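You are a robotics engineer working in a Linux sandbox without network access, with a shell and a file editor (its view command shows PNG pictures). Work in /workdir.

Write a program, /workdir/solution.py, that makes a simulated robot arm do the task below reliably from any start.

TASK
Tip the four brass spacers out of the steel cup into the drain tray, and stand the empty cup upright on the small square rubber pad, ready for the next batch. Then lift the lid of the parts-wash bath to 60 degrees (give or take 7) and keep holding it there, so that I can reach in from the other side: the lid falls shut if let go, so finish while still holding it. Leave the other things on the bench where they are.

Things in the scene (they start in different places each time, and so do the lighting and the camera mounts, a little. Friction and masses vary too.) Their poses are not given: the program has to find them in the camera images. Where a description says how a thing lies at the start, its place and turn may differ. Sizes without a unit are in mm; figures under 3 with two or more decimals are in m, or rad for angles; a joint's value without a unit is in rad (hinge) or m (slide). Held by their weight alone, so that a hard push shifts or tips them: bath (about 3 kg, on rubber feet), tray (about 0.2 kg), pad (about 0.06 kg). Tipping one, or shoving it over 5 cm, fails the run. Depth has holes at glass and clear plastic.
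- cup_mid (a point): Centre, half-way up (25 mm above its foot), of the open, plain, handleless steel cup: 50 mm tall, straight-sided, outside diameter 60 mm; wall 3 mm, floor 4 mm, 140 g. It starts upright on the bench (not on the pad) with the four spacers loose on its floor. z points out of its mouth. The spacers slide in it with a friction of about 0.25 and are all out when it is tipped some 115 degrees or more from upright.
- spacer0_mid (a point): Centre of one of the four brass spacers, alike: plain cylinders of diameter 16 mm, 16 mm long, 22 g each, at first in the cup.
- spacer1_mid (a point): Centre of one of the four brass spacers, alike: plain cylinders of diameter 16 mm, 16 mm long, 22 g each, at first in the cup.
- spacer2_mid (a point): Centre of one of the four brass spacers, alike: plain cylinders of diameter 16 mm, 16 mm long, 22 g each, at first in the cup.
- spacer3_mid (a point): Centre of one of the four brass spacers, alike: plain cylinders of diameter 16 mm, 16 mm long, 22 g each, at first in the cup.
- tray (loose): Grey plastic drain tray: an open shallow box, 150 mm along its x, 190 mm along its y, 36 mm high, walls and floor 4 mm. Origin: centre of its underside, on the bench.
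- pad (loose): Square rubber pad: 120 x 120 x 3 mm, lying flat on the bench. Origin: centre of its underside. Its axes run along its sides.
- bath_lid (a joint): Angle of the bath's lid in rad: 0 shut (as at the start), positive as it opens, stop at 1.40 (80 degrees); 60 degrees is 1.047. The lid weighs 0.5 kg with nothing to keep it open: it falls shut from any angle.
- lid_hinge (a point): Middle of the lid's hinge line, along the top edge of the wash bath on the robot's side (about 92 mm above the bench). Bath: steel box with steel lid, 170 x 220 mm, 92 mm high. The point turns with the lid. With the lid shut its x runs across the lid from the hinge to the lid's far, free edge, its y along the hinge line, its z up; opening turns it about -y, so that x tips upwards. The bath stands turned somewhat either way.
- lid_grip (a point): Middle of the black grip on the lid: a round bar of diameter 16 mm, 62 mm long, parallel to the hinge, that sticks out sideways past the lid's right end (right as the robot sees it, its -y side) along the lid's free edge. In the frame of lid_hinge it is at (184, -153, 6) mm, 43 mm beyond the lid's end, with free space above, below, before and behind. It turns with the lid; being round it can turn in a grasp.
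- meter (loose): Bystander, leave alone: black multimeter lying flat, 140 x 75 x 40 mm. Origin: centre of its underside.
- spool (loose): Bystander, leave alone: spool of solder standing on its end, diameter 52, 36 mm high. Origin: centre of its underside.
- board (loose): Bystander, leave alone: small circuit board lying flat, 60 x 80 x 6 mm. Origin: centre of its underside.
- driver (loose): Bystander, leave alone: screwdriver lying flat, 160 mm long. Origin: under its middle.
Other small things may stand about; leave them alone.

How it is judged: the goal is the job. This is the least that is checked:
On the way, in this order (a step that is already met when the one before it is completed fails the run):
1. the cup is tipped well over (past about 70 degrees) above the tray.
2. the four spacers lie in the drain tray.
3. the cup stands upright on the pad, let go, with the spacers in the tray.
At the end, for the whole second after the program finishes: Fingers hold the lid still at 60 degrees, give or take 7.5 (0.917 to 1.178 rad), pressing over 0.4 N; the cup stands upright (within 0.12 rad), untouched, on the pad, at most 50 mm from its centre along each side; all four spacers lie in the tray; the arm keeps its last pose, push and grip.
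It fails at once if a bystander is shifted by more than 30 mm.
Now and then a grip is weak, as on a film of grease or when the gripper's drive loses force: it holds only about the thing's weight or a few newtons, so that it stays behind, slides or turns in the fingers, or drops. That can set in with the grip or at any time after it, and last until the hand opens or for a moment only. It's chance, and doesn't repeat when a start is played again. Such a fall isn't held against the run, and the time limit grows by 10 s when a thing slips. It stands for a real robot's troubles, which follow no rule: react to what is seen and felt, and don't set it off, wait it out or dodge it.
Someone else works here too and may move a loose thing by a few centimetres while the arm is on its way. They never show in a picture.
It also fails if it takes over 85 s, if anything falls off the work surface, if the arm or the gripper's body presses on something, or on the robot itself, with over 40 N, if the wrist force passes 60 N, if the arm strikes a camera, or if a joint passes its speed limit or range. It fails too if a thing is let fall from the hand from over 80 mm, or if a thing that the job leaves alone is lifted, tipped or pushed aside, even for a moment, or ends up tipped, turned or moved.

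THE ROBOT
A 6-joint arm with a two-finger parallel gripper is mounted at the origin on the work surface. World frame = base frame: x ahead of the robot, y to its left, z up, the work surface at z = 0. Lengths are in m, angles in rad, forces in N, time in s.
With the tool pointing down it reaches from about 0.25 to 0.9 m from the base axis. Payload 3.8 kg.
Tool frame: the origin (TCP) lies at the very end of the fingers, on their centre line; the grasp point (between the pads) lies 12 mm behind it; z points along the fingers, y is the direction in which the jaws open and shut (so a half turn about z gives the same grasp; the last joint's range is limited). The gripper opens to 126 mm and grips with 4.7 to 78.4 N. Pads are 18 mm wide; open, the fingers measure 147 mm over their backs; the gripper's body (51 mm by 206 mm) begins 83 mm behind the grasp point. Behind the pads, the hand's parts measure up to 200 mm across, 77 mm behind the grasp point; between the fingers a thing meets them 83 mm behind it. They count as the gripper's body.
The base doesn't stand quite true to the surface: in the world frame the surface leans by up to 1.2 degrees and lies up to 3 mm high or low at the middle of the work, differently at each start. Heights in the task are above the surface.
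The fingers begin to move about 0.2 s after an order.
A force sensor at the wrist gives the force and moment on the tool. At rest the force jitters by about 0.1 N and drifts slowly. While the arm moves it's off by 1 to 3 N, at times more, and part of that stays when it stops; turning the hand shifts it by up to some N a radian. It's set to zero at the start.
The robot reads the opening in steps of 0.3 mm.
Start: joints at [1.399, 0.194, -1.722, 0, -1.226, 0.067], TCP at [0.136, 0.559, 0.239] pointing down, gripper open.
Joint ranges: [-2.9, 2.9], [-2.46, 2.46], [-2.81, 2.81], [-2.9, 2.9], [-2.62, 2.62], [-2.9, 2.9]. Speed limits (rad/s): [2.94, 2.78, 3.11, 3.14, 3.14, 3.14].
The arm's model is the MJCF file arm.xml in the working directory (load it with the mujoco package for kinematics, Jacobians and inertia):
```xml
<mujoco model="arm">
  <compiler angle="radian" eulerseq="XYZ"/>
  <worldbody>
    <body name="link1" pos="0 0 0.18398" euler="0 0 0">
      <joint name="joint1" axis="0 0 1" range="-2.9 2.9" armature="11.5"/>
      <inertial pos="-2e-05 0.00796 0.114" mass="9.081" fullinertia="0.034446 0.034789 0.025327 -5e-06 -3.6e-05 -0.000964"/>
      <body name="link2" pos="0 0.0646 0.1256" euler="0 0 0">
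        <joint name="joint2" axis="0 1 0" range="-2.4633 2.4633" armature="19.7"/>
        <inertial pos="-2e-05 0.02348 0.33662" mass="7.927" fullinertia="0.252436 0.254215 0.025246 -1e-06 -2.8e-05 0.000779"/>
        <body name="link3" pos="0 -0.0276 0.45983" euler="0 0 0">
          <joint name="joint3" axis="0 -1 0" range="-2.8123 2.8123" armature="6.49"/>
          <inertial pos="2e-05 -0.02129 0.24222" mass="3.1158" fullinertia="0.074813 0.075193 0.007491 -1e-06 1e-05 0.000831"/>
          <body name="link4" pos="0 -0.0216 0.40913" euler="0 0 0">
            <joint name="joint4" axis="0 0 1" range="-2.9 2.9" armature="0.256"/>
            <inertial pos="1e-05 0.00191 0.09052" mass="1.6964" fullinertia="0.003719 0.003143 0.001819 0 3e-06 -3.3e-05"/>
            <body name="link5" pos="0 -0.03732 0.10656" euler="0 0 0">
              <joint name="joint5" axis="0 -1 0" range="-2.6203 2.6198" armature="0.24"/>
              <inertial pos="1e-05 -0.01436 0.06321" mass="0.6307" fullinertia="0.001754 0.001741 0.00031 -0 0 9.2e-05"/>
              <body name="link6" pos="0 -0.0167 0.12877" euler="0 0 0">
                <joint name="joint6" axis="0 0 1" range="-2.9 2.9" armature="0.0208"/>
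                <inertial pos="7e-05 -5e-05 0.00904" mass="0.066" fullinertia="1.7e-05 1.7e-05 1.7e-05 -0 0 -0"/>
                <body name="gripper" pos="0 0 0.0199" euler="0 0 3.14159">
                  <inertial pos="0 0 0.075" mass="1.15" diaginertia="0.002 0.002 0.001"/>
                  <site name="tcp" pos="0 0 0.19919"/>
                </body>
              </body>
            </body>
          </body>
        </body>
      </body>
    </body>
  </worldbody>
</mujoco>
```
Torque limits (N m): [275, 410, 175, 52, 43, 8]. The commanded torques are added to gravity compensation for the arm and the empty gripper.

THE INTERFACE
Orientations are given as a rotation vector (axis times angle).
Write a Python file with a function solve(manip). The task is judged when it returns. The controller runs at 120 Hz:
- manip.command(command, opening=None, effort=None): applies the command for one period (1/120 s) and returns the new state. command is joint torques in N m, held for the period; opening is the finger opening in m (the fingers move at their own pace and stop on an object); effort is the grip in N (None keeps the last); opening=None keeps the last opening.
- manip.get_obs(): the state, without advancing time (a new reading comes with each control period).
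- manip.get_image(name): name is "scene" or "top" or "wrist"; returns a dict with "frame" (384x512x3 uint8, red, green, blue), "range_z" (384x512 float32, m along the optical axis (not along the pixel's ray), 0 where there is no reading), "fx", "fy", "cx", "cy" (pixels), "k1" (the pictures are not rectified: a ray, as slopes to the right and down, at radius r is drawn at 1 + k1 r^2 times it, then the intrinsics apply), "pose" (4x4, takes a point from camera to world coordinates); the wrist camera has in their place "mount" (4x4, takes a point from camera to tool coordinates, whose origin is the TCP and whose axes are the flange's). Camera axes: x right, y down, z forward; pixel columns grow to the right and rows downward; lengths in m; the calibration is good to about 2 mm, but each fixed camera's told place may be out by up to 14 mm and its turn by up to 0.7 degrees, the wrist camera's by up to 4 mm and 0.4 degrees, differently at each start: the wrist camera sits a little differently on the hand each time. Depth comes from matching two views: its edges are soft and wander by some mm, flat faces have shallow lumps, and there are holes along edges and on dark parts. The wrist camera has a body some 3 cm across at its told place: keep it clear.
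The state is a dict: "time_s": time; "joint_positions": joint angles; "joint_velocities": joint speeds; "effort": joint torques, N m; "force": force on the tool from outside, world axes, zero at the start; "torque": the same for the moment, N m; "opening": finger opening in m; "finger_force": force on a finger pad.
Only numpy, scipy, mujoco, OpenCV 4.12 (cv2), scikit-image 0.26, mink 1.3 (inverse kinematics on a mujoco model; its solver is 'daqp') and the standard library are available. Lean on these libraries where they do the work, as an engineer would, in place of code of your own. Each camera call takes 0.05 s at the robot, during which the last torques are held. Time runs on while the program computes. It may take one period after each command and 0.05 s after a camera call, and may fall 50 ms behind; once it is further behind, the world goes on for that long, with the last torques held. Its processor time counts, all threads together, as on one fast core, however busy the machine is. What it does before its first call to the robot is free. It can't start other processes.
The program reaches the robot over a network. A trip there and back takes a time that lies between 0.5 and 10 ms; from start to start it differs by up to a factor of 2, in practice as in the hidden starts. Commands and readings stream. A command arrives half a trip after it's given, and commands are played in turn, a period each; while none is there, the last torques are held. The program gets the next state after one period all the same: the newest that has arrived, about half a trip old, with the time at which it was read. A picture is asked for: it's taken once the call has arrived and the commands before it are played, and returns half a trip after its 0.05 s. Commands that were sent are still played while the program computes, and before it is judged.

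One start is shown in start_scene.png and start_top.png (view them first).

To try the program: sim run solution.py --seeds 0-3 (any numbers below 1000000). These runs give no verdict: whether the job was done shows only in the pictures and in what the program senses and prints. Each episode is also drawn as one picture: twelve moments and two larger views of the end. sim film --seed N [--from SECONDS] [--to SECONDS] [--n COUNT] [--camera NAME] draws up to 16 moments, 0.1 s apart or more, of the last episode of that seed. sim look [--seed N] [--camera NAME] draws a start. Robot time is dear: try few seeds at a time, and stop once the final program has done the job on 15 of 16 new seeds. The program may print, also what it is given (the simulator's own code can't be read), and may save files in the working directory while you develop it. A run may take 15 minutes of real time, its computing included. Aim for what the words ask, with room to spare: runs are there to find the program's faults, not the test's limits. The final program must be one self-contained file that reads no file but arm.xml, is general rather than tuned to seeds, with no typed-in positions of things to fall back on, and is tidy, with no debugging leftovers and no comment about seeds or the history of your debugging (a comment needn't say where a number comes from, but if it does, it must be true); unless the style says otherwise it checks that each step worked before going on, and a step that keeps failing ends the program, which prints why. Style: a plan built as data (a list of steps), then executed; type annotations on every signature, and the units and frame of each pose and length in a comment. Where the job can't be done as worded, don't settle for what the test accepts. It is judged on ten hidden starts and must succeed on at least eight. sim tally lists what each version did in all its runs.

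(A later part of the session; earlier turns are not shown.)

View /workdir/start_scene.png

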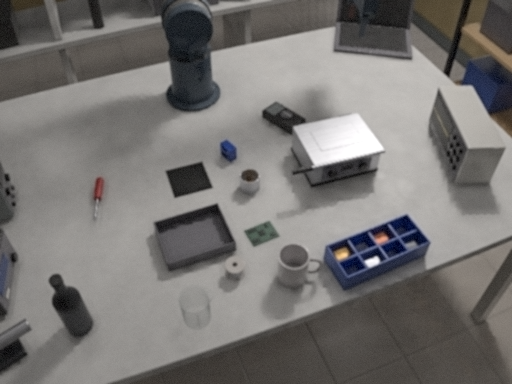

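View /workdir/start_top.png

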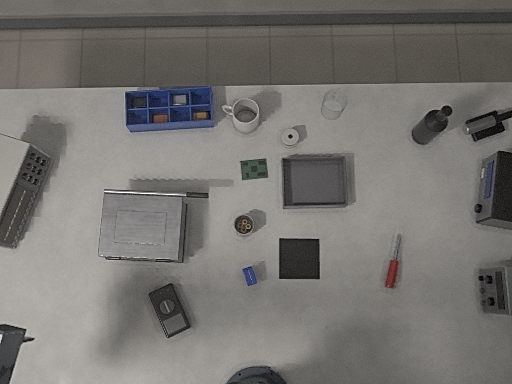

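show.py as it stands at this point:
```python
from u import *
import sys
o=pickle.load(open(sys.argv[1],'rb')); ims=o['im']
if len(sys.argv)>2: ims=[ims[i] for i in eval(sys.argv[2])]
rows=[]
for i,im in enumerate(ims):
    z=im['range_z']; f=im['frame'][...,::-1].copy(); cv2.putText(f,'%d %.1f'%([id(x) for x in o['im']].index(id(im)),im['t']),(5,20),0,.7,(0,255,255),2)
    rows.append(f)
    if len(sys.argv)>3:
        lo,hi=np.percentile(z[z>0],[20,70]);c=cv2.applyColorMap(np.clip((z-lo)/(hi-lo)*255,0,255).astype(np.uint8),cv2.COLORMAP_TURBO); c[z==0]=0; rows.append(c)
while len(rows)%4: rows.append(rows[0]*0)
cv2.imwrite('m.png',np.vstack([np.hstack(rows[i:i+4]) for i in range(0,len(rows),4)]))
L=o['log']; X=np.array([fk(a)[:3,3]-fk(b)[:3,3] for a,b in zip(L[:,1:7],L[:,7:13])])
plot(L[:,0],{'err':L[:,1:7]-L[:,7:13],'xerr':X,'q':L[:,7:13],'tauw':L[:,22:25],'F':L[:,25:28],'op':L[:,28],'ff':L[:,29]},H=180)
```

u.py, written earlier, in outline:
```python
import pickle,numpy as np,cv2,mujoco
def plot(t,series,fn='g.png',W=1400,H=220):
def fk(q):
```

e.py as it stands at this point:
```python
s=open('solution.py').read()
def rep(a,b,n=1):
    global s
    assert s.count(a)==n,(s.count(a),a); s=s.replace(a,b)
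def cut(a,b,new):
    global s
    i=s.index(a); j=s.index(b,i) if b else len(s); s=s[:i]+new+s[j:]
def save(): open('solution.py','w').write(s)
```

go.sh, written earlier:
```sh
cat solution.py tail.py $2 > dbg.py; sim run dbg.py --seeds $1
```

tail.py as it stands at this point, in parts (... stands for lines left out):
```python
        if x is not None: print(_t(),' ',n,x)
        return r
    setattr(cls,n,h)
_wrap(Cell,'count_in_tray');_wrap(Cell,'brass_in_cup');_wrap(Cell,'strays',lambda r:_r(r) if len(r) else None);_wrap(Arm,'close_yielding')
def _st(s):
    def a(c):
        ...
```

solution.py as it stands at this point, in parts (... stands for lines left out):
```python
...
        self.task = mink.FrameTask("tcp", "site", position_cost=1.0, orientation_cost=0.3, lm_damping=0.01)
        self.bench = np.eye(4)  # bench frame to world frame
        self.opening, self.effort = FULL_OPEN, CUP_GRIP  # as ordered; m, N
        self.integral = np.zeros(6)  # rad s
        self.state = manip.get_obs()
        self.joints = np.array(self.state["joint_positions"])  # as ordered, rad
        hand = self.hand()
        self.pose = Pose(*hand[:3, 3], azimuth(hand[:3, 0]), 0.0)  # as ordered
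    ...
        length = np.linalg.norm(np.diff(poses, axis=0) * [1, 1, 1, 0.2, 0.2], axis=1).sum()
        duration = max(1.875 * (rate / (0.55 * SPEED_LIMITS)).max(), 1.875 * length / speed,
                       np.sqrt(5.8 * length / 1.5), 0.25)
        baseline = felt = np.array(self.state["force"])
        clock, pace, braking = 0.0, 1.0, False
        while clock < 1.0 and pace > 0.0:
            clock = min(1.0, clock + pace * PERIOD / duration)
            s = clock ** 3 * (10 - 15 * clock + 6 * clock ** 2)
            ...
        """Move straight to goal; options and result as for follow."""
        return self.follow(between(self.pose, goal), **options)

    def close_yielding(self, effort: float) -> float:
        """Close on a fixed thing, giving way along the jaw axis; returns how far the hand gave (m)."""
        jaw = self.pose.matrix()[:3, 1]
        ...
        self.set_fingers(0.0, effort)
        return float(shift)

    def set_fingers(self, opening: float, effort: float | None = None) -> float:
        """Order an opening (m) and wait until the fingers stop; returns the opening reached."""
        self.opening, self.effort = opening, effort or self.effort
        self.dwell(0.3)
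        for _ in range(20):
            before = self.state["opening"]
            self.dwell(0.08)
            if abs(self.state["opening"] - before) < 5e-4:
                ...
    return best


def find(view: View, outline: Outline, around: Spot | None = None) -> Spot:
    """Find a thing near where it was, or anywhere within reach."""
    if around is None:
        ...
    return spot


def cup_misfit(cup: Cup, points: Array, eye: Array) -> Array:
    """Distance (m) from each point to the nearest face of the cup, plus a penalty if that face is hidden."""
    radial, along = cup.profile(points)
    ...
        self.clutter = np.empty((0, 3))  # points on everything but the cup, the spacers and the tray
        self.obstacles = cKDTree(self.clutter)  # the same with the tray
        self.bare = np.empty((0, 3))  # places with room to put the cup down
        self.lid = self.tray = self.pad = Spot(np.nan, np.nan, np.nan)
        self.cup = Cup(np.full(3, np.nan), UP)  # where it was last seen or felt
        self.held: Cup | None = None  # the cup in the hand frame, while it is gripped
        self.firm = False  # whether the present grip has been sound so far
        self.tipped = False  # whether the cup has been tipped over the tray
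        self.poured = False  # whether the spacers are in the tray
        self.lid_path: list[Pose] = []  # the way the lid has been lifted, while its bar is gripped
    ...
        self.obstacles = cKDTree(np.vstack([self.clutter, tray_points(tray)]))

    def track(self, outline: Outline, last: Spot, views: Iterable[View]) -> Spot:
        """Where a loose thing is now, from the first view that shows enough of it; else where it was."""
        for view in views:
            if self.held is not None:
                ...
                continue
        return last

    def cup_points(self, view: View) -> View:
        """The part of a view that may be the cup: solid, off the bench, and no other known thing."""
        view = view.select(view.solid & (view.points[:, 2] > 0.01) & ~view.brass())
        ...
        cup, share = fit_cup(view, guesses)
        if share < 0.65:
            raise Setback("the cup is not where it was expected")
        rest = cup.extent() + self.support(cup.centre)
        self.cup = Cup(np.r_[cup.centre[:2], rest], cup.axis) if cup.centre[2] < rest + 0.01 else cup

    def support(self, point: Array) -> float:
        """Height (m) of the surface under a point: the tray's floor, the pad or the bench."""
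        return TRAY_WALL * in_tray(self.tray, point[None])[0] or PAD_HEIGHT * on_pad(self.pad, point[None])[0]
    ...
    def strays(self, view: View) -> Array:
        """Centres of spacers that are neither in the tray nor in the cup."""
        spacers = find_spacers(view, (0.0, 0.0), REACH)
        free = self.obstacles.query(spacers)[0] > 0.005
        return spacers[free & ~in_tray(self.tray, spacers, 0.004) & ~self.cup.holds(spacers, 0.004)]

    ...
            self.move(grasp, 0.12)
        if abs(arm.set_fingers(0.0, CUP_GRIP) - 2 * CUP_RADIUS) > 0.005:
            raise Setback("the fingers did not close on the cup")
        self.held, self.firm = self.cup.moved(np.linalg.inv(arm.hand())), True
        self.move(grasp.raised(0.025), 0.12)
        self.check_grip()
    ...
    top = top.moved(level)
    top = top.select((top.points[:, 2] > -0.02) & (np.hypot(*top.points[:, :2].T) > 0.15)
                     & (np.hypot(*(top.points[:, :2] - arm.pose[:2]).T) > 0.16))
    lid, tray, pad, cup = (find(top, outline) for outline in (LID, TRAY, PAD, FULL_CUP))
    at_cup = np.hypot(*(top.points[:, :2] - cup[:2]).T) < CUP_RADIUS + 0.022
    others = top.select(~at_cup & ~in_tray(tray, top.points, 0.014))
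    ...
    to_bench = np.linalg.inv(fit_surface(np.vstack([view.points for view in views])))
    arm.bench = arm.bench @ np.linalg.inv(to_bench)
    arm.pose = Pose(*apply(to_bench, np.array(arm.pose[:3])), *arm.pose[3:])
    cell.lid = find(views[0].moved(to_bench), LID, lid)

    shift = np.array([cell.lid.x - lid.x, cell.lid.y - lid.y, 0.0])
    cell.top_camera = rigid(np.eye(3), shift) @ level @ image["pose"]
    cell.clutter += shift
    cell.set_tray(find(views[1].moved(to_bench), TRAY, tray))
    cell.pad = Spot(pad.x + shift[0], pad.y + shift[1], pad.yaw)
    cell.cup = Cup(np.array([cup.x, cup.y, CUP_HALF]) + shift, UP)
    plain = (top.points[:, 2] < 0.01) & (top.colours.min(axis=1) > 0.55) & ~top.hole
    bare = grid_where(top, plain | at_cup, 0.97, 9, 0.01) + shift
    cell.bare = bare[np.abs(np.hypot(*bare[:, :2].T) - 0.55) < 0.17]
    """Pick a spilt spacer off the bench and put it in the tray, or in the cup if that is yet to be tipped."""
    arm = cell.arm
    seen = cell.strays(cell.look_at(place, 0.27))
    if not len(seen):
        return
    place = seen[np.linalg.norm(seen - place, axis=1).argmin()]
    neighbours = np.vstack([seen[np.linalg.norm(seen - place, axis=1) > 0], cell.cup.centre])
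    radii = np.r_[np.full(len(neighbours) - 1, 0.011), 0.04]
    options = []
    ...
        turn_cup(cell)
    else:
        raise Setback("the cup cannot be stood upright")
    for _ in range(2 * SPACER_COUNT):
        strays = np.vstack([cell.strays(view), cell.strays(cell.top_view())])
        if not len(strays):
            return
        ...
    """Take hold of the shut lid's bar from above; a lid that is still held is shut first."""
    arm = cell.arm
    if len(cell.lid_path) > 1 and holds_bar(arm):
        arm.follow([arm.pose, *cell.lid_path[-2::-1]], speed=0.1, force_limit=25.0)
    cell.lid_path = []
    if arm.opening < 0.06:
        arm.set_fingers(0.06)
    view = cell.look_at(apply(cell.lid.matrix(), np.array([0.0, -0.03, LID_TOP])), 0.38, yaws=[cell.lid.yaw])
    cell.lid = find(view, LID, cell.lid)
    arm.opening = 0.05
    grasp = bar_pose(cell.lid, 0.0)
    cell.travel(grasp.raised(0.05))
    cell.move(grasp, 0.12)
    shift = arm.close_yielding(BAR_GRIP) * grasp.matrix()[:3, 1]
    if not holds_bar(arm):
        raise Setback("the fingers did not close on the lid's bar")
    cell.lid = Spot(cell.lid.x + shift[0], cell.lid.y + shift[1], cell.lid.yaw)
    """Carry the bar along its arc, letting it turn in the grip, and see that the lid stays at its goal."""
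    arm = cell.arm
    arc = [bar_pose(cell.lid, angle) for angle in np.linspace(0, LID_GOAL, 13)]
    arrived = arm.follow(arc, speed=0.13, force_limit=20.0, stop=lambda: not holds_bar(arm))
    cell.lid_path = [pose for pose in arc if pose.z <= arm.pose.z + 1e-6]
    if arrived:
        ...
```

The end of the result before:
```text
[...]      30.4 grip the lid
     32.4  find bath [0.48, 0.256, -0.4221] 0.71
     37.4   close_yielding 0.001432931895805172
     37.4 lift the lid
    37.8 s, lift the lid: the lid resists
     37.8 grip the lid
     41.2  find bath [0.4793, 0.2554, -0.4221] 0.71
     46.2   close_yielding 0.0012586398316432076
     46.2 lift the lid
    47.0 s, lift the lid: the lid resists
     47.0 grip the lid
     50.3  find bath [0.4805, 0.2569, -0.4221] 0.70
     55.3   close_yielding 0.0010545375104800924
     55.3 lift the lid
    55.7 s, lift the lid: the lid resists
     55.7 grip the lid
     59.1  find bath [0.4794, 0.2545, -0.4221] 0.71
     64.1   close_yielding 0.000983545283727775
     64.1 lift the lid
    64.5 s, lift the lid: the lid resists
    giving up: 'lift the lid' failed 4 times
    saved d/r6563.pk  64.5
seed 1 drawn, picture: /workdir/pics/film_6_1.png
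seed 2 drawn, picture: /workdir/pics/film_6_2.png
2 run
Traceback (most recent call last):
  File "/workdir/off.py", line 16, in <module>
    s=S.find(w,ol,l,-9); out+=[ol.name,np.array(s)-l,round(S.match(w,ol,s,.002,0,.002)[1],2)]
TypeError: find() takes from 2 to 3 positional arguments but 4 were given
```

```bash
cd /workdir; python show.py d/r6563.pk "[3,4,8,11,12,13,14,15,16,17,18,19,20,21,22,23]"; python - <<'E'
from u import *
L=pickle.load(open('d/r6563.pk','rb'))['log']; L=L[(L[:,0]>35)&(L[:,0]<38.5)]
X=np.array([fk(b)[:3,3] for b in L[:,7:13]]); Y=np.array([fk(b)[:3,3] for b in L[:,1:7]])
plot(L[:,0],{'x':X-X[0],'xref':Y-X[0],'F':L[:,25:28],'op':L[:,28],'ff':L[:,29]})
E
```

View /workdir/m.png

View /workdir/g.png

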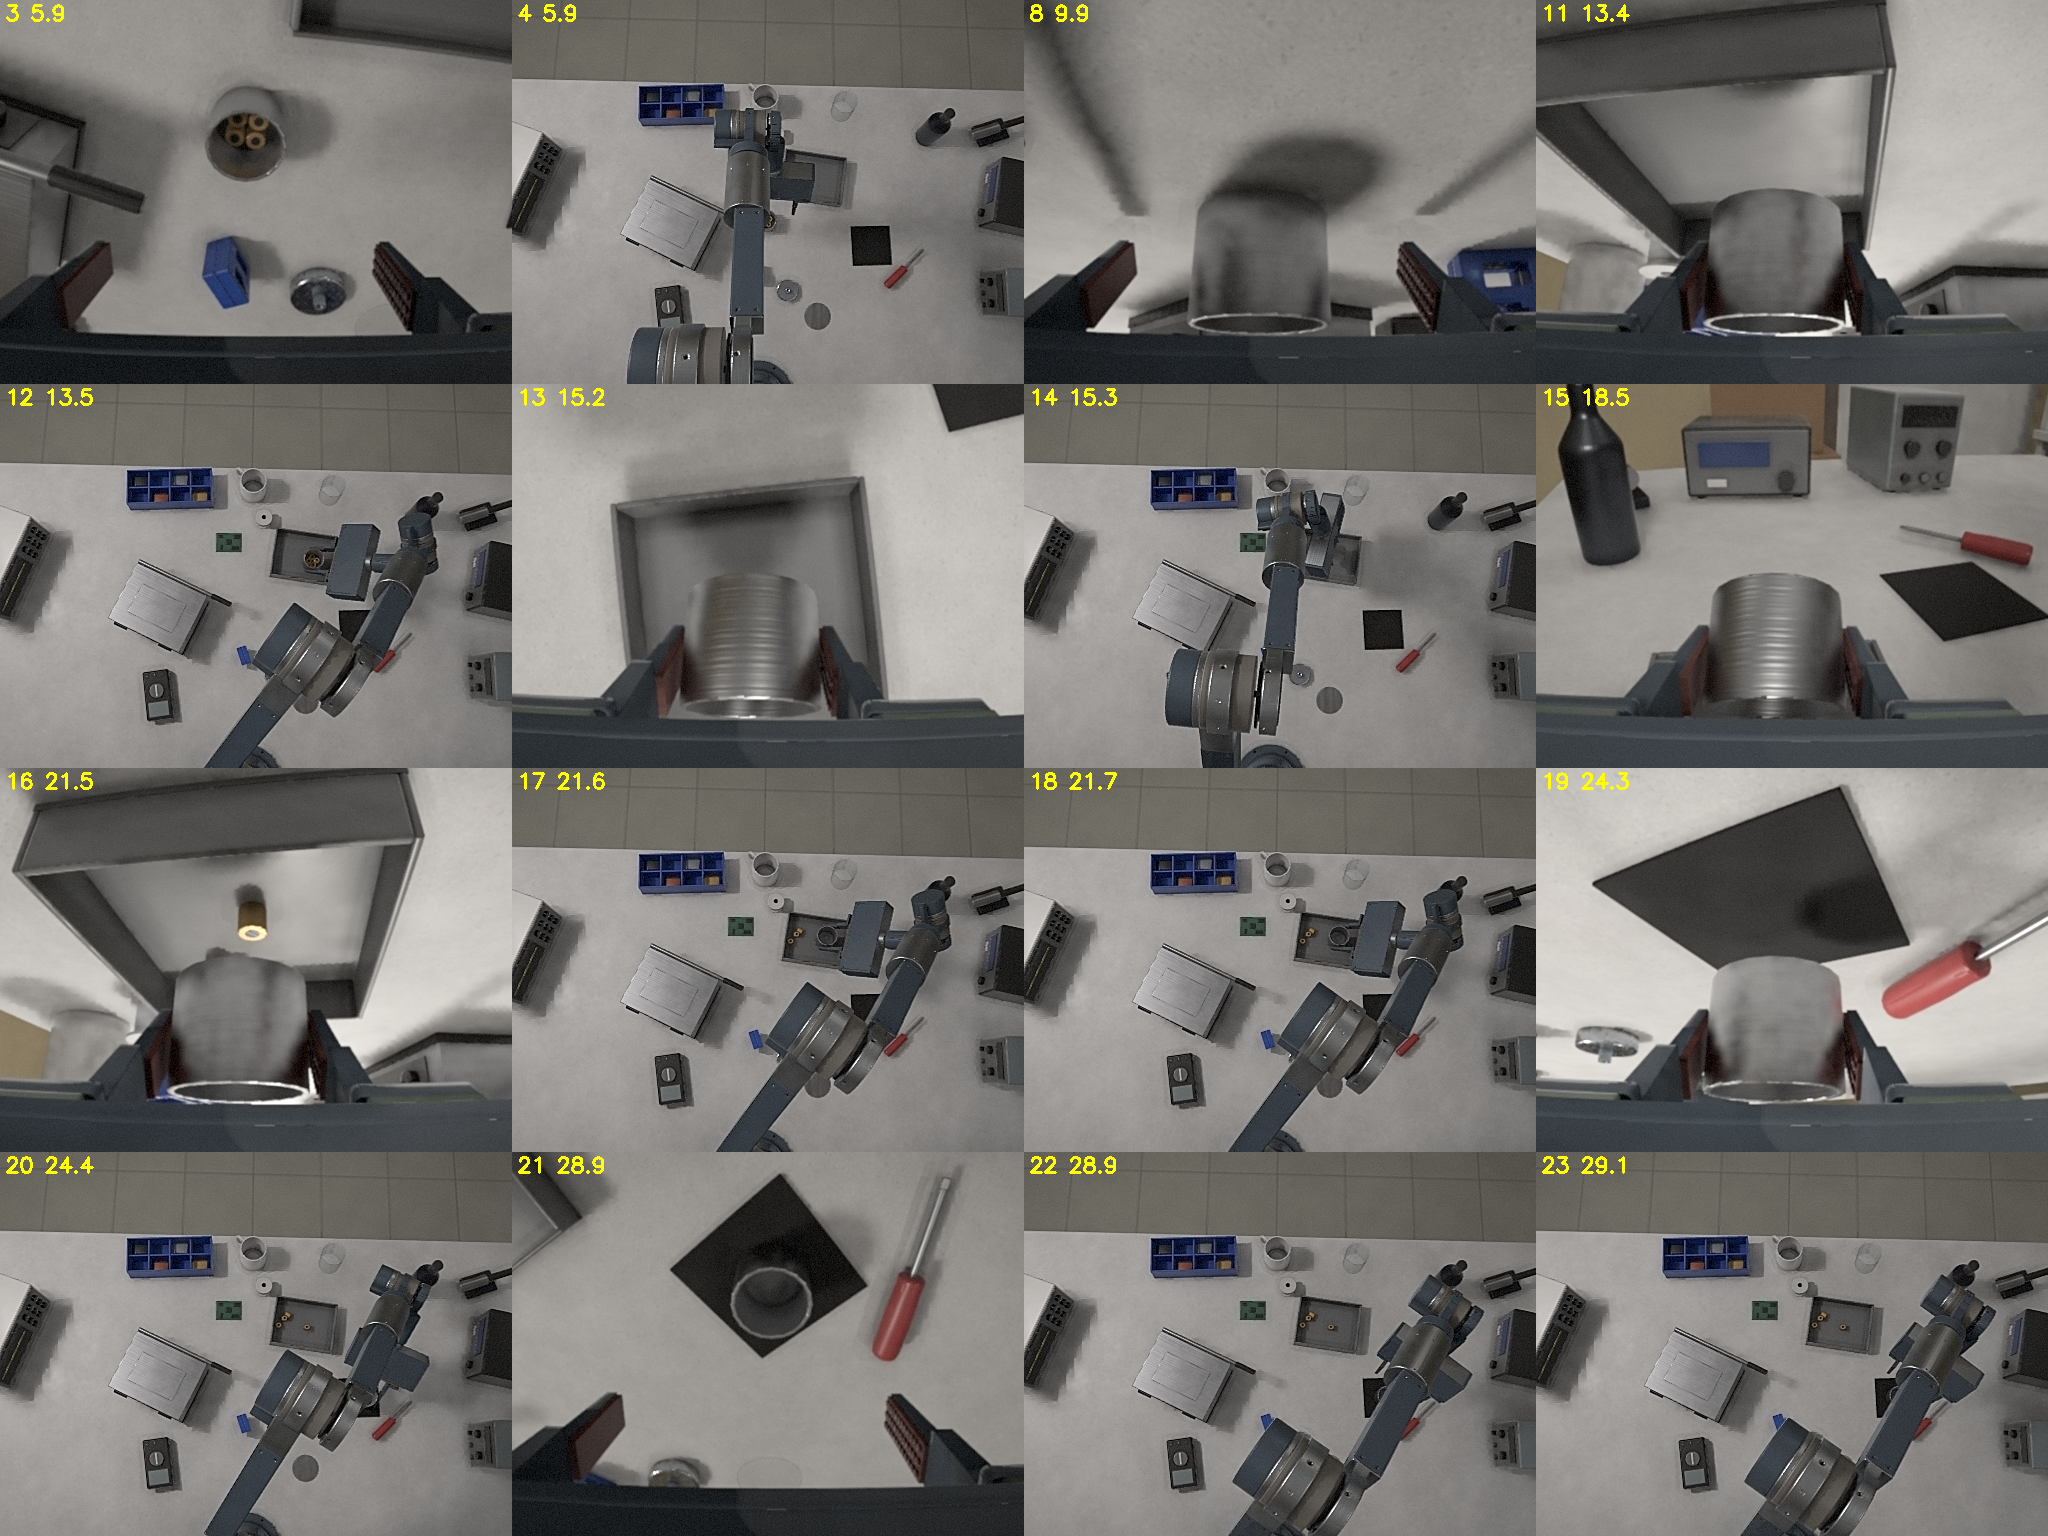

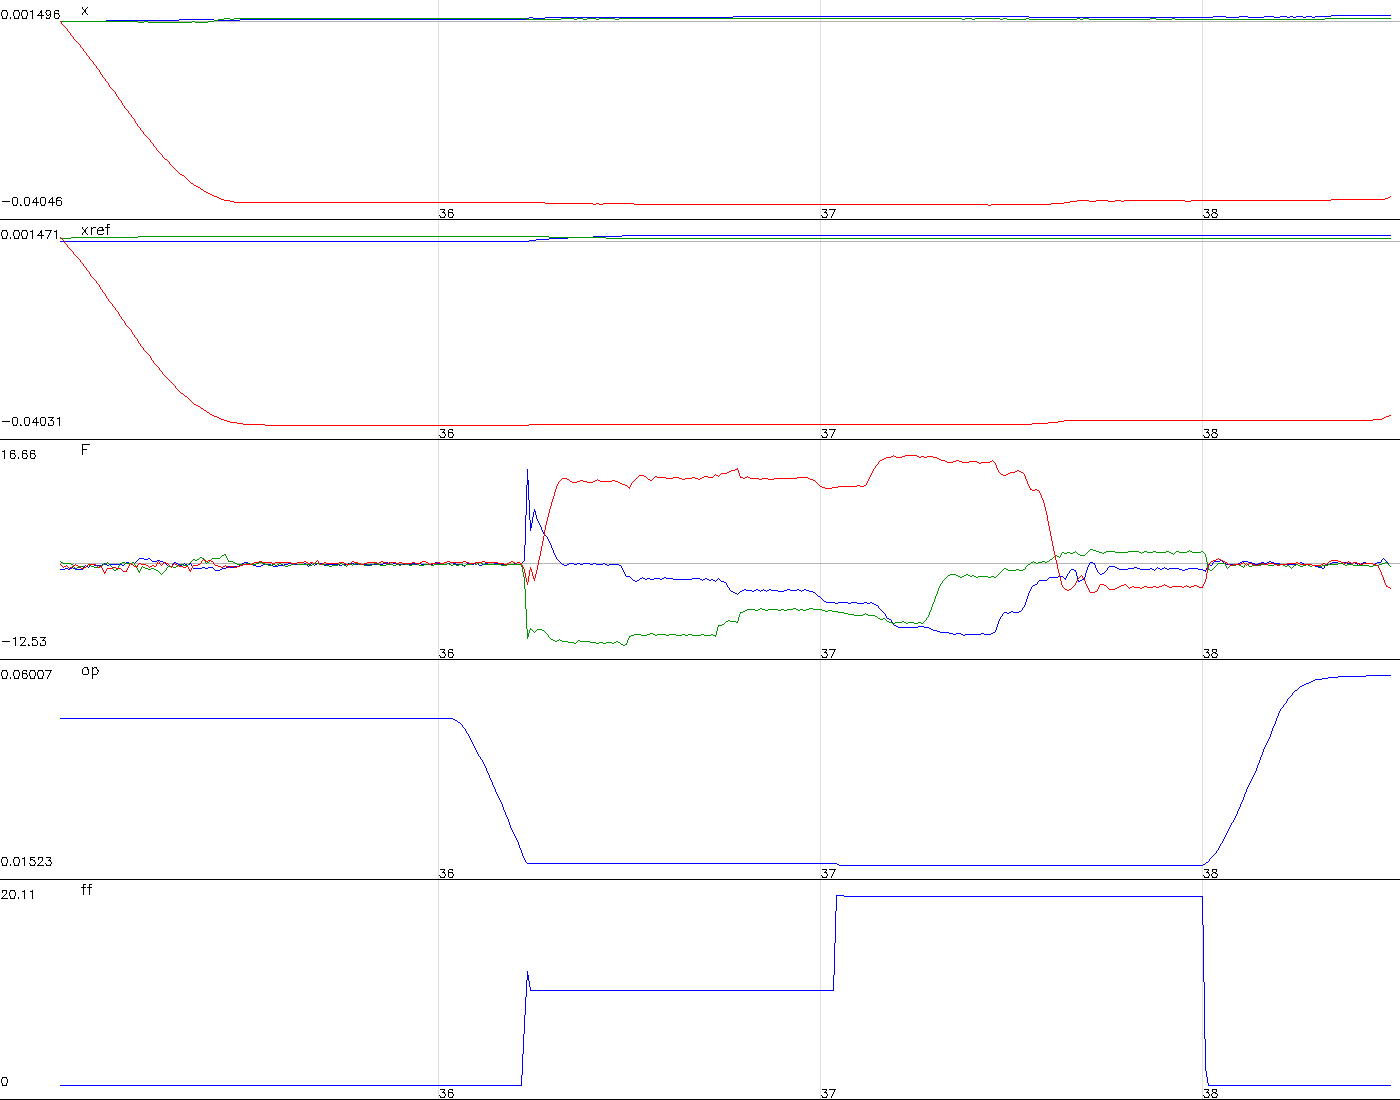

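```bash
cd /workdir; python - <<'E'
from e import *
cut("    def close_yielding","    def set_fingers",'''    def close_yielding(self, effort: float) -> Array:
        """Close on a fixed thing, giving way to the force; returns how far the hand gave (bench frame, m)."""
        start, shift, jacobian = self.joints, np.zeros(3), np.zeros((6, 6))
        self.free_force = self.dwell(0.15)
        mujoco.mj_jacSite(self.model, self.data, jacobian[:3], jacobian[3:], 0)
        per_metre = np.linalg.inv(jacobian)[:, :3]
        self.opening, self.effort = 0.0, effort / 2
        for _ in range(round(1.1 / PERIOD)):
            push = self.state["force"] - self.free_force
            rate = 6e-4 * (push - np.clip(push, -2.0, 2.0))
            shift = np.clip(shift + rate * PERIOD, -0.01, 0.01)
            self.tick(start + per_metre @ shift, per_metre @ rate, np.zeros(6))
        self.pose = Pose(*(self.pose[:3] + shift), *self.pose[3:])
        self.set_fingers(0.0, effort)
        return shift

''')
rep("        self.integral = np.zeros(6)  # rad s\n","        self.integral = np.zeros(6)  # rad s\n        self.free_force: Array | None = None  # wrist force (N) just before a fixed thing was gripped\n")
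rep("        baseline = felt = np.array(self.state[\"force\"])\n","        felt = np.array(self.state[\"force\"])\n        baseline = felt if self.free_force is None else self.free_force\n")
rep("        self.opening, self.effort = opening, effort or self.effort\n","        self.opening, self.effort = opening, effort or self.effort\n        if opening > 0.0:\n            self.free_force = None\n")
rep("    shift = arm.close_yielding(BAR_GRIP) * grasp.matrix()[:3, 1]\n","    across = heading(cell.lid.yaw)\n    shift = (arm.close_yielding(BAR_GRIP) @ across) * across\n")
rep("force_limit=20.0, stop","force_limit=25.0, stop")
rep("speed=0.1, force_limit=25.0)","speed=0.1, force_limit=30.0)")
rep('''        rest = cup.extent() + self.support(cup.centre)
        self.cup = Cup(np.r_[cup.centre[:2], rest], cup.axis) if cup.centre[2] < rest + 0.01 else cup
''','''        rest = cup.extent() + self.support(cup.centre)
        propped = np.percentile(view.points[cup.holds(view.points, 0.003), 2], 99) - cup.extent()
        self.cup = Cup(np.r_[cup.centre[:2], propped if propped > rest + 0.006 else rest], cup.axis)
''')
cut("def find(view","def cup_misfit",'''def find(view: View, outline: Outline, around: Spot | None = None) -> tuple[Spot, float]:
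    """The best place for a thing near where it was, or anywhere within reach, and its score."""
    if around is None:
        spot, _ = match(view, outline, Spot(0.0, 0.0, 0.0), REACH - 0.1, outline.turn, 0.006)
    else:
        spot, _ = match(view.near(around, outline.radius + 0.08), outline, around, 0.08, min(outline.turn, 0.4), 0.004)
    return match(view.near(spot, outline.radius + 0.01), outline, spot, 0.01, min(outline.turn, 0.08), 0.002)


def require(view: View, outline: Outline, around: Spot | None = None) -> Spot:
    """Find a thing that must be in the view."""
    spot, score = find(view, outline, around)
    if score < outline.least:
        raise Setback(f"the {outline.name} is not to be seen")
    return spot


''')
cut('''        """Where a loose thing is now''',"    def cup_points",'''        """Where a loose thing is now, from the view that shows it best; where it was if none shows it."""
        found = [find(view.select(~self.cup.holds(view.points, 0.015)), outline, last) for view in views]
        return max([(last, outline.least), *found], key=lambda item: item[1])[0]

''')
rep("(find(top, outline)","(require(top, outline)")
rep("= find(views[0]","= require(views[0]"); rep("(find(views[1]","(require(views[1]"); rep("= find(view, LID","= require(view, LID")
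rep("        self.lid = self.tray","        self.other_brass = np.empty((0, 3))  # points on brass-coloured things that are not spacers\n        self.lid = self.tray")
rep("    plain = (top","    cell.other_brass = others.points[others.brass()] + shift\n    plain = (top")
rep("free = self.obstacles.query(spacers)[0] > 0.005","free = (self.obstacles.query(spacers)[0] > 0.005) & (cKDTree(self.other_brass).query(spacers)[0] > 0.035)")
rep("        self.tipped = False","        self.handled = False  # whether the cup has been gripped yet\n        self.tipped = False")
rep("self.held, self.firm = self.cup.moved(np.linalg.inv(arm.hand())), True","self.held, self.firm, self.handled = self.cup.moved(np.linalg.inv(arm.hand())), True, True")
rep('''    if not len(seen):
        return
''','''    if not len(seen):
        cell.other_brass = np.vstack([cell.other_brass, place])
        return
''')
rep("    for _ in range(2 * SPACER_COUNT):\n","    if not cell.handled:\n        return\n    for _ in range(2 * SPACER_COUNT):\n")
save()
E
sed -i "s/_wrap(Arm,'close_yielding')/_wrap(Arm,'close_yielding',_r)/" tail.py; rm d/r*; sh go.sh 1-4
```

```text
seed 1: ran (95.82 s, 3.39 s of it while the program computed)
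  peaks (forces smoothed over 0.04 s; joint_speed as a share of its limit): {'wrist_N': 30.1, 'joint_speed': 0.55}
  printed:
      0.0 survey the bench
      0.0  find bath [0.456, 0.368, 0.6465] 0.75
      0.0  find tray [0.58, -0.252, 0.0] 0.50
      0.0  find pad [0.536, 0.08, 0.0] 0.97
      0.0  find cup [0.41, -0.37, 0.0] 0.64
      4.7  find bath [0.434, 0.362, 0.6699] 0.76
      4.7  find tray [0.556, -0.258, -0.04] 0.80
      4.7 ready the cup
      6.0  find tray [0.558, -0.258, -0.0] 0.22
      6.0  find tray [0.538, -0.246, 0.24] 0.10
      6.0  cup [0.3851, -0.379, 0.0397] lean 1.7 share 0.99 
      6.0 pick up the cup
      6.0  chose [0.39, -0.38, 0.03, -2.35, 0.87] op 0.126 gap 0.027 0.030
      9.5  cup [0.391, -0.3827, 0.0255] lean 1.0 share 1.00 
     11.1  cup [0.3909, -0.3825, 0.0248] lean 0.3 share 1.00 
    12.1 s, pick up the cup: the grip went weak
     12.1 ready the cup
     12.2  cup [0.3925, -0.3862, 0.0274] lean 0.8 share 1.00 hand [ 4.7 -3.2  1.8] 50.0
     12.2  chose [0.39, -0.38, 0.03, -2.35, 0.87] op 0.084 gap 0.024 0.030
    12.5 s, ready the cup: the hand met something
     12.5 ready the cup
     12.6  cup [0.3926, -0.3861, 0.0258] lean 0.5 share 1.00 hand [ 6.8 -3.2  3.6] 50.2
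     12.6  chose [0.39, -0.38, 0.03, -2.35, 0.88] op 0.084 gap 0.026 0.030
     13.6  cup [0.391, -0.389, 0.0602] lean 0.3 share 1.00 hand [ 7.  -3.1  3.6] 50.5
     18.1  find tray [0.558, -0.258, -0.04] 0.49
     18.1  find tray [0.57, -0.254, -0.04] 0.54
     18.1  cup [0.394, -0.3905, 0.04] lean 0.2 share 0.98 
     18.1 pick up the cup
     18.1  chose [0.39, -0.39, 0.03, -2.35, 0.87] op 0.126 gap 0.030 0.030
     20.2  cup [0.3934, -0.3909, 0.0256] lean 0.6 share 1.00 
     21.4  cup [0.3934, -0.3908, 0.0243] lean 0.8 share 1.00 
     22.7  cup [0.3959, -0.3936, 0.0513] lean 1.1 share 1.00 hand [-0.5 -3.  -0.7] 49.2
     22.7 pour
     22.7  find tray [0.56, -0.258, -0.04] 0.50
     22.7  chose [0.56, -0.28, 0.09, -1.65, -1.32] op 0.06 gap 0.030 0.030
     25.0  cup [0.5612, -0.2803, 0.0829] lean 0.5 share 1.00 hand [ 0.9 -3.1  0.6] 49.5
     25.0  find tray [0.564, -0.248, -0.0] 0.46
     25.0  find tray [0.556, -0.258, -0.04] 0.34
     27.2  cup [0.5653, -0.2681, 0.0857] lean 64.9 share 1.00 hand [-1.1 -3.1 -1.1] 49.4
     27.2  find tray [0.564, -0.258, -0.04] 0.44
     27.2  find tray [0.562, -0.256, -0.12] 0.22
     30.5  cup [0.5651, -0.2801, 0.0846] lean 125.1 share 1.00 hand [-1.4 -3.2 -1.4] 49.5
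     34.1  cup [0.5655, -0.2801, 0.0854] lean 0.4 share 1.00 hand [-1.6 -3.3 -1.6] 49.2
     34.1   brass_in_cup False
     34.1   count_in_tray 0
     34.1   count_in_tray 4
     34.1 stand the cup on the pad
     34.1  find pad [0.514, 0.074, 0.0] 0.96
     34.1  chose [0.51, 0.07, 0.03, -1.69, 0.86] op 0.084 gap 0.016 0.030
     36.8  cup [0.5162, 0.0738, 0.0623] lean 0.5 share 1.00 hand [-1.2 -3.3 -1.4] 49.2
     36.8  find pad [0.514, 0.074, 0.0] 0.46
     36.8  find pad [0.524, 0.07, 0.0] 0.82
     40.0 inspect
     41.3  find tray [0.56, -0.258, -0.04] 0.48
     41.3  find tray [0.474, -0.168, -0.44] 0.02
     41.3  cup [0.5266, 0.0711, 0.0317] lean 0.2 share 1.00 
     41.3  find pad [0.522, 0.074, 0.0] 0.73
     41.3  find pad [0.514, 0.074, 0.0] 0.33
     43.1  find tray [0.564, -0.254, -0.04] 0.77
     43.1   count_in_tray 4
     43.1 grip the lid
     46.1  find bath [0.434, 0.362, 0.6699] 0.71
     50.9   close_yielding [0.0008, 0.0, 0.0005]
     50.9 lift the lid
    53.0 s, lift the lid: the lid resists
     53.0 grip the lid
     59.5  find bath [0.4325, 0.3624, 0.6699] 0.74
     64.3   close_yielding [0.0, 0.0, 0.0]
     64.3 lift the lid
    66.5 s, lift the lid: the lid resists
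     66.5 grip the lid
     72.9  find bath [0.4345, 0.3604, 0.6432] 0.73
     77.6   close_yielding [0.0009, -0.0001, 0.0005]
     77.6 lift the lid
    79.7 s, lift the lid: the lid resists
     79.7 grip the lid
     86.2  find bath [0.4331, 0.3608, 0.6699] 0.71
     90.9   close_yielding [-0.0003, -0.0002, 0.0013]
     90.9 lift the lid
    holding the lid at 60.7 degrees
    done at 94.5 s
    saved d/r7825.pk  94.5
seed 2: ran (76.84 s, 2.51 s of it while the program computed)
  peaks (forces smoothed over 0.04 s; joint_speed as a share of its limit): {'wrist_N': 28.95, 'joint_speed': 0.55}; upsets: ['tray was moved 19 mm at 8.8 s']
  printed:
      0.0 survey the bench
      0.0  find bath [0.484, 0.234, -0.4221] 0.78
      0.0  find tray [0.644, -0.18, -0.1122] 0.56
      0.0  find pad [0.436, -0.358, 0.0] 0.96
      0.0  find cup [0.502, -0.048, 0.0] 0.58
      4.6  find bath [0.48, 0.256, -0.4221] 0.74
      4.6  find tray [0.636, -0.156, -0.1522] 0.77
      4.6 ready the cup
      5.9  find tray [0.638, -0.16, -0.1522] 0.38
      5.9  find tray [0.634, -0.154, -0.1122] 0.26
      5.9  cup [0.5003, -0.0161, 0.0363] lean 0.9 share 0.98 
      5.9 pick up the cup
      5.9  chose [0.5, -0.02, 0.03, -1.34, 0.87] op 0.126 gap 0.015 0.030
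      8.1  cup [0.5022, -0.0125, 0.0275] lean 0.4 share 1.00 
      9.6  cup [0.5026, -0.0124, 0.029] lean 0.3 share 1.00 
     10.9  cup [0.503, -0.0121, 0.0521] lean 0.5 share 1.00 hand [-1.8  0.2 -1.1] 49.7
     10.9 pour
     10.9  find tray [0.648, -0.164, -0.2322] 0.19
     10.9  chose [0.63, -0.18, 0.09, -1.82, -1.31] op 0.06 gap 0.030 0.030
     13.2  cup [0.6318, -0.1813, 0.086] lean 0.4 share 1.00 hand [-3.2  0.  -2.3] 49.8
     13.2  find tray [0.658, -0.152, -0.1122] 0.45
     13.2  find tray [0.654, -0.172, -0.1522] 0.38
     15.1  cup [0.6527, -0.1754, 0.0839] lean 65.0 share 1.00 hand [-1.7  0.2 -0.9] 49.8
     15.1  find tray [0.656, -0.164, -0.1522] 0.44
     15.1  find tray [0.654, -0.166, -0.1122] 0.28
     18.4  cup [0.651, -0.1837, 0.0828] lean 124.4 share 1.00 hand [-3.7  0.1 -2.6] 49.2
     21.4  cup [0.6505, -0.1852, 0.0839] lean 0.6 share 1.00 hand [-1.5  0.2 -0.9] 49.4
     21.4   brass_in_cup False
     21.4   count_in_tray 0
     21.4   count_in_tray 4
     21.4 stand the cup on the pad
     21.4  find pad [0.434, -0.332, 0.0] 0.25
     21.4  chose [0.43, -0.34, 0.03, -0.4, 0.86] op 0.084 gap 0.025 0.030
     24.2  cup [0.4312, -0.3368, 0.0651] lean 0.1 share 1.00 hand [-2.9  0.1 -1.9] 49.5
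     24.2  find pad [0.432, -0.34, 0.0] 0.18
     24.2  find pad [0.434, -0.334, 0.0] 0.81
     27.3 inspect
     28.7  find tray [0.654, -0.168, -0.1522] 0.58
     28.7  find tray [0.652, -0.156, -0.1122] 0.14
     28.7  cup [0.4333, -0.3351, 0.0322] lean 0.9 share 1.00 
     28.7  find pad [0.434, -0.334, 0.0] 0.73
     28.7  find pad [0.432, -0.334, 0.0] 0.26
     30.4  find tray [0.652, -0.166, -0.1522] 0.79
     30.4   count_in_tray 4
     30.4 grip the lid
     32.4  find bath [0.48, 0.256, -0.4221] 0.70
     37.3   close_yielding [0.001, -0.0012, 0.0005]
     37.3 lift the lid
    39.1 s, lift the lid: the lid resists
     39.1 grip the lid
     45.0  find bath [0.4792, 0.2554, -0.4221] 0.70
     49.9   close_yielding [0.001, -0.0013, 0.0005]
     49.9 lift the lid
    51.7 s, lift the lid: the lid resists
     51.7 grip the lid
     57.8  find bath [0.4785, 0.2549, -0.4221] 0.68
     62.7   close_yielding [0.0009, -0.0012, 0.0007]
     62.7 lift the lid
    64.2 s, lift the lid: the lid resists
     64.2 grip the lid
     69.3  find bath [0.4777, 0.2563, -0.4221] 0.71
     74.2   close_yielding [0.001, -0.0012, 0.0005]
     74.2 lift the lid
    75.5 s, lift the lid: the lid resists
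    giving up: 'lift the lid' failed 4 times
    saved d/r6563.pk  75.5
seed 3: ran (59.81 s, 2.28 s of it while the program computed)
  peaks (forces smoothed over 0.04 s; joint_speed as a share of its limit): {'wrist_N': 29.37, 'joint_speed': 0.55}; upsets: ['tray was moved 25 mm at 4.5 s']
  printed:
      0.0 survey the bench
      0.0  find bath [0.606, 0.32, -0.3473] 0.72
      0.0  find tray [0.606, -0.328, -0.1122] 0.53
      0.0  find pad [0.408, -0.28, 0.08] 0.92
      0.0  find cup [0.496, -0.146, 0.0] 0.68
      5.4  find bath [0.632, 0.326, -0.3473] 0.71
      5.4  find tray [0.614, -0.294, -0.1122] 0.74
      5.4 ready the cup
      6.7  find tray [0.62, -0.298, -0.1522] 0.43
      6.7  find tray [0.61, -0.298, -0.1122] 0.29
      6.7  cup [0.5267, -0.1378, 0.0402] lean 2.0 share 0.97 
      6.7 pick up the cup
      6.7  chose [0.53, -0.14, 0.03, 2.1, 0.87] op 0.126 gap 0.027 0.030
     12.1  cup [0.5277, -0.1399, 0.0282] lean 0.1 share 1.00 
     13.6  cup [0.5275, -0.1399, 0.0341] lean 0.1 share 1.00 
     15.0  cup [0.5274, -0.1408, 0.0534] lean 0.4 share 1.00 hand [-2.8 -0.6 -1.7] 49.7
     15.0 pour
     15.0  find tray [0.618, -0.3, -0.1122] 0.58
     15.0  chose [0.62, -0.28, 0.09, 1.47, -1.31] op 0.06 gap 0.030 0.030
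     17.2  cup [0.6189, -0.277, 0.0831] lean 0.5 share 1.00 hand [-2.2 -0.6 -1. ] 50.1
     17.2  find tray [0.614, -0.308, -0.1122] 0.34
     17.2  find tray [0.618, -0.3, -0.1122] 0.37
     19.4  cup [0.6196, -0.2798, 0.0851] lean 64.7 share 1.00 hand [-3.9 -0.6 -2.5] 49.8
     19.4  find tray [0.614, -0.294, -0.1122] 0.40
     19.4  find tray [0.618, -0.302, -0.1122] 0.23
     22.6  cup [0.6161, -0.2701, 0.0851] lean 125.1 share 1.00 hand [-2.4 -0.4 -1.1] 49.9
     26.2  cup [0.6156, -0.2722, 0.0828] lean 0.2 share 1.00 hand [-2.9 -0.6 -1.7] 49.9
     26.2   brass_in_cup False
     26.2   count_in_tray 5
     26.2   count_in_tray 3
     26.2 stand the cup on the pad
     26.2  find pad [0.434, -0.274, 0.14] 0.94
     26.2  chose [0.43, -0.27, 0.02, -0.82, 0.87] op 0.084 gap 0.022 0.030
     29.4  cup [0.4347, -0.2734, 0.0626] lean 0.3 share 1.00 hand [-2.4 -0.7 -1.3] 49.6
     29.4  find pad [0.522, -0.194, 0.34] 0.14
     29.4  find pad [0.434, -0.272, 0.14] 0.77
     32.6 inspect
     34.0  find tray [0.614, -0.3, -0.1522] 0.22
     34.0  find tray [0.616, -0.288, -0.1122] 0.20
     34.0  cup [0.4335, -0.2713, 0.0314] lean 0.5 share 1.00 
     34.0  find pad [0.434, -0.27, 0.14] 0.71
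     34.0  find pad [0.456, -0.27, 0.14] 0.19
     35.4  find tray [0.614, -0.296, -0.1122] 0.74
     35.4   count_in_tray 4
     35.4 grip the lid
     37.9  find bath [0.632, 0.326, -0.3473] 0.68
     42.7   close_yielding [-0.0004, 0.001, 0.0008]
     42.7 lift the lid
    44.6 s, lift the lid: the lid resists
     44.6 grip the lid
     50.1  find bath [0.6313, 0.3263, -0.3473] 0.67
     54.9   close_yielding [-0.0002, 0.0, 0.001]
     54.9 lift the lid
    holding the lid at 60.4 degrees
    done at 58.5 s
    saved d/r8163.pk  58.5
seed 4: ran (47.81 s, 2.2 s of it while the program computed)
  peaks (forces smoothed over 0.04 s; joint_speed as a share of its limit): {'wrist_N': 21.03, 'joint_speed': 0.55}
  printed:
      0.0 survey the bench
      0.0  find bath [0.54, 0.288, -0.0748] 0.71
      0.0  find tray [0.702, -0.186, -0.1122] 0.53
      0.0  find pad [0.44, 0.074, 0.0] 0.96
      0.0  find cup [0.576, -0.316, 0.0] 0.84
      4.7  find bath [0.52, 0.28, -0.0248] 0.72
      4.7  find tray [0.686, -0.186, -0.1122] 0.77
      4.7 ready the cup
      6.0  find tray [0.682, -0.194, -0.1122] 0.44
      6.0  find tray [0.682, -0.18, -0.1122] 0.43
      6.0  cup [0.5621, -0.3177, 0.038] lean 1.2 share 0.99 
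      6.0 pick up the cup
      6.0  chose [0.56, -0.32, 0.03, -1.82, 0.87] op 0.126 gap 0.030 0.030
      8.2  cup [0.5645, -0.3161, 0.026] lean 0.5 share 1.00 
      9.8  cup [0.5643, -0.3161, 0.0259] lean 0.5 share 1.00 
     11.1  cup [0.5646, -0.3164, 0.0501] lean 0.4 share 1.00 hand [-0.2 -0.4 -0.4] 49.8
     11.1 pour
     11.1  find tray [0.682, -0.194, -0.1122] 0.57
     11.1  chose [0.69, -0.21, 0.09, -1.15, -1.31] op 0.06 gap 0.030 0.030
     13.5  cup [0.6916, -0.2134, 0.0843] lean 0.4 share 1.00 hand [ 0.3 -0.4  0.1] 49.6
     13.5  find tray [0.684, -0.176, -0.1122] 0.49
     13.5  find tray [0.682, -0.194, -0.0722] 0.39
     15.7  cup [0.6933, -0.196, 0.085] lean 64.9 share 1.00 hand [ 0.1 -0.4 -0. ] 49.5
     15.7  find tray [0.688, -0.19, -0.1122] 0.48
     15.7  find tray [0.684, -0.194, -0.1122] 0.33
     19.2  cup [0.696, -0.2082, 0.0833] lean 125.2 share 1.00 hand [-2.  -0.4 -1.9] 49.8
     24.1  cup [0.6975, -0.2097, 0.0875] lean 0.4 share 1.00 hand [-1.8 -0.4 -1.8] 49.8
     24.1   brass_in_cup False
     24.1   count_in_tray 2
     24.1   count_in_tray 4
     24.1 stand the cup on the pad
     24.1  find pad [0.42, 0.068, 0.0] 0.93
     24.1  chose [0.42, 0.07, 0.03, -1.93, 0.87] op 0.084 gap 0.028 0.030
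     28.7  cup [0.42, 0.0679, 0.0626] lean 0.3 share 1.00 hand [-1.5 -0.4 -1.5] 49.7
     28.7  find pad [0.422, 0.068, 0.0] 0.50
     28.7  find pad [0.426, 0.068, 0.0] 0.79
     31.9 inspect
     33.5  find tray [0.682, -0.194, -0.1122] 0.53
     33.5  find tray [0.668, -0.12, -0.5922] 0.06
     33.5  cup [0.4254, 0.0668, 0.0315] lean 1.1 share 1.00 
     33.5  find pad [0.426, 0.07, 0.0] 0.74
     33.5  find pad [0.422, 0.068, 0.0] 0.22
     35.5  find tray [0.688, -0.186, -0.1122] 0.78
     35.5   count_in_tray 4
     35.5 grip the lid
     38.1  find bath [0.52, 0.28, -0.0248] 0.72
     42.9   close_yielding [-0.0005, 0.0013, 0.0012]
     42.9 lift the lid
    holding the lid at 59.4 degrees
    done at 46.5 s
    saved d/r1692.pk  46.5
seed 1 drawn, picture: /workdir/pics/film_10_1.png
seed 2 drawn, picture: /workdir/pics/film_10_2.png
seed 3 drawn, picture: /workdir/pics/film_10_3.png
seed 4 drawn, picture: /workdir/pics/film_10_4.png
4 run
```

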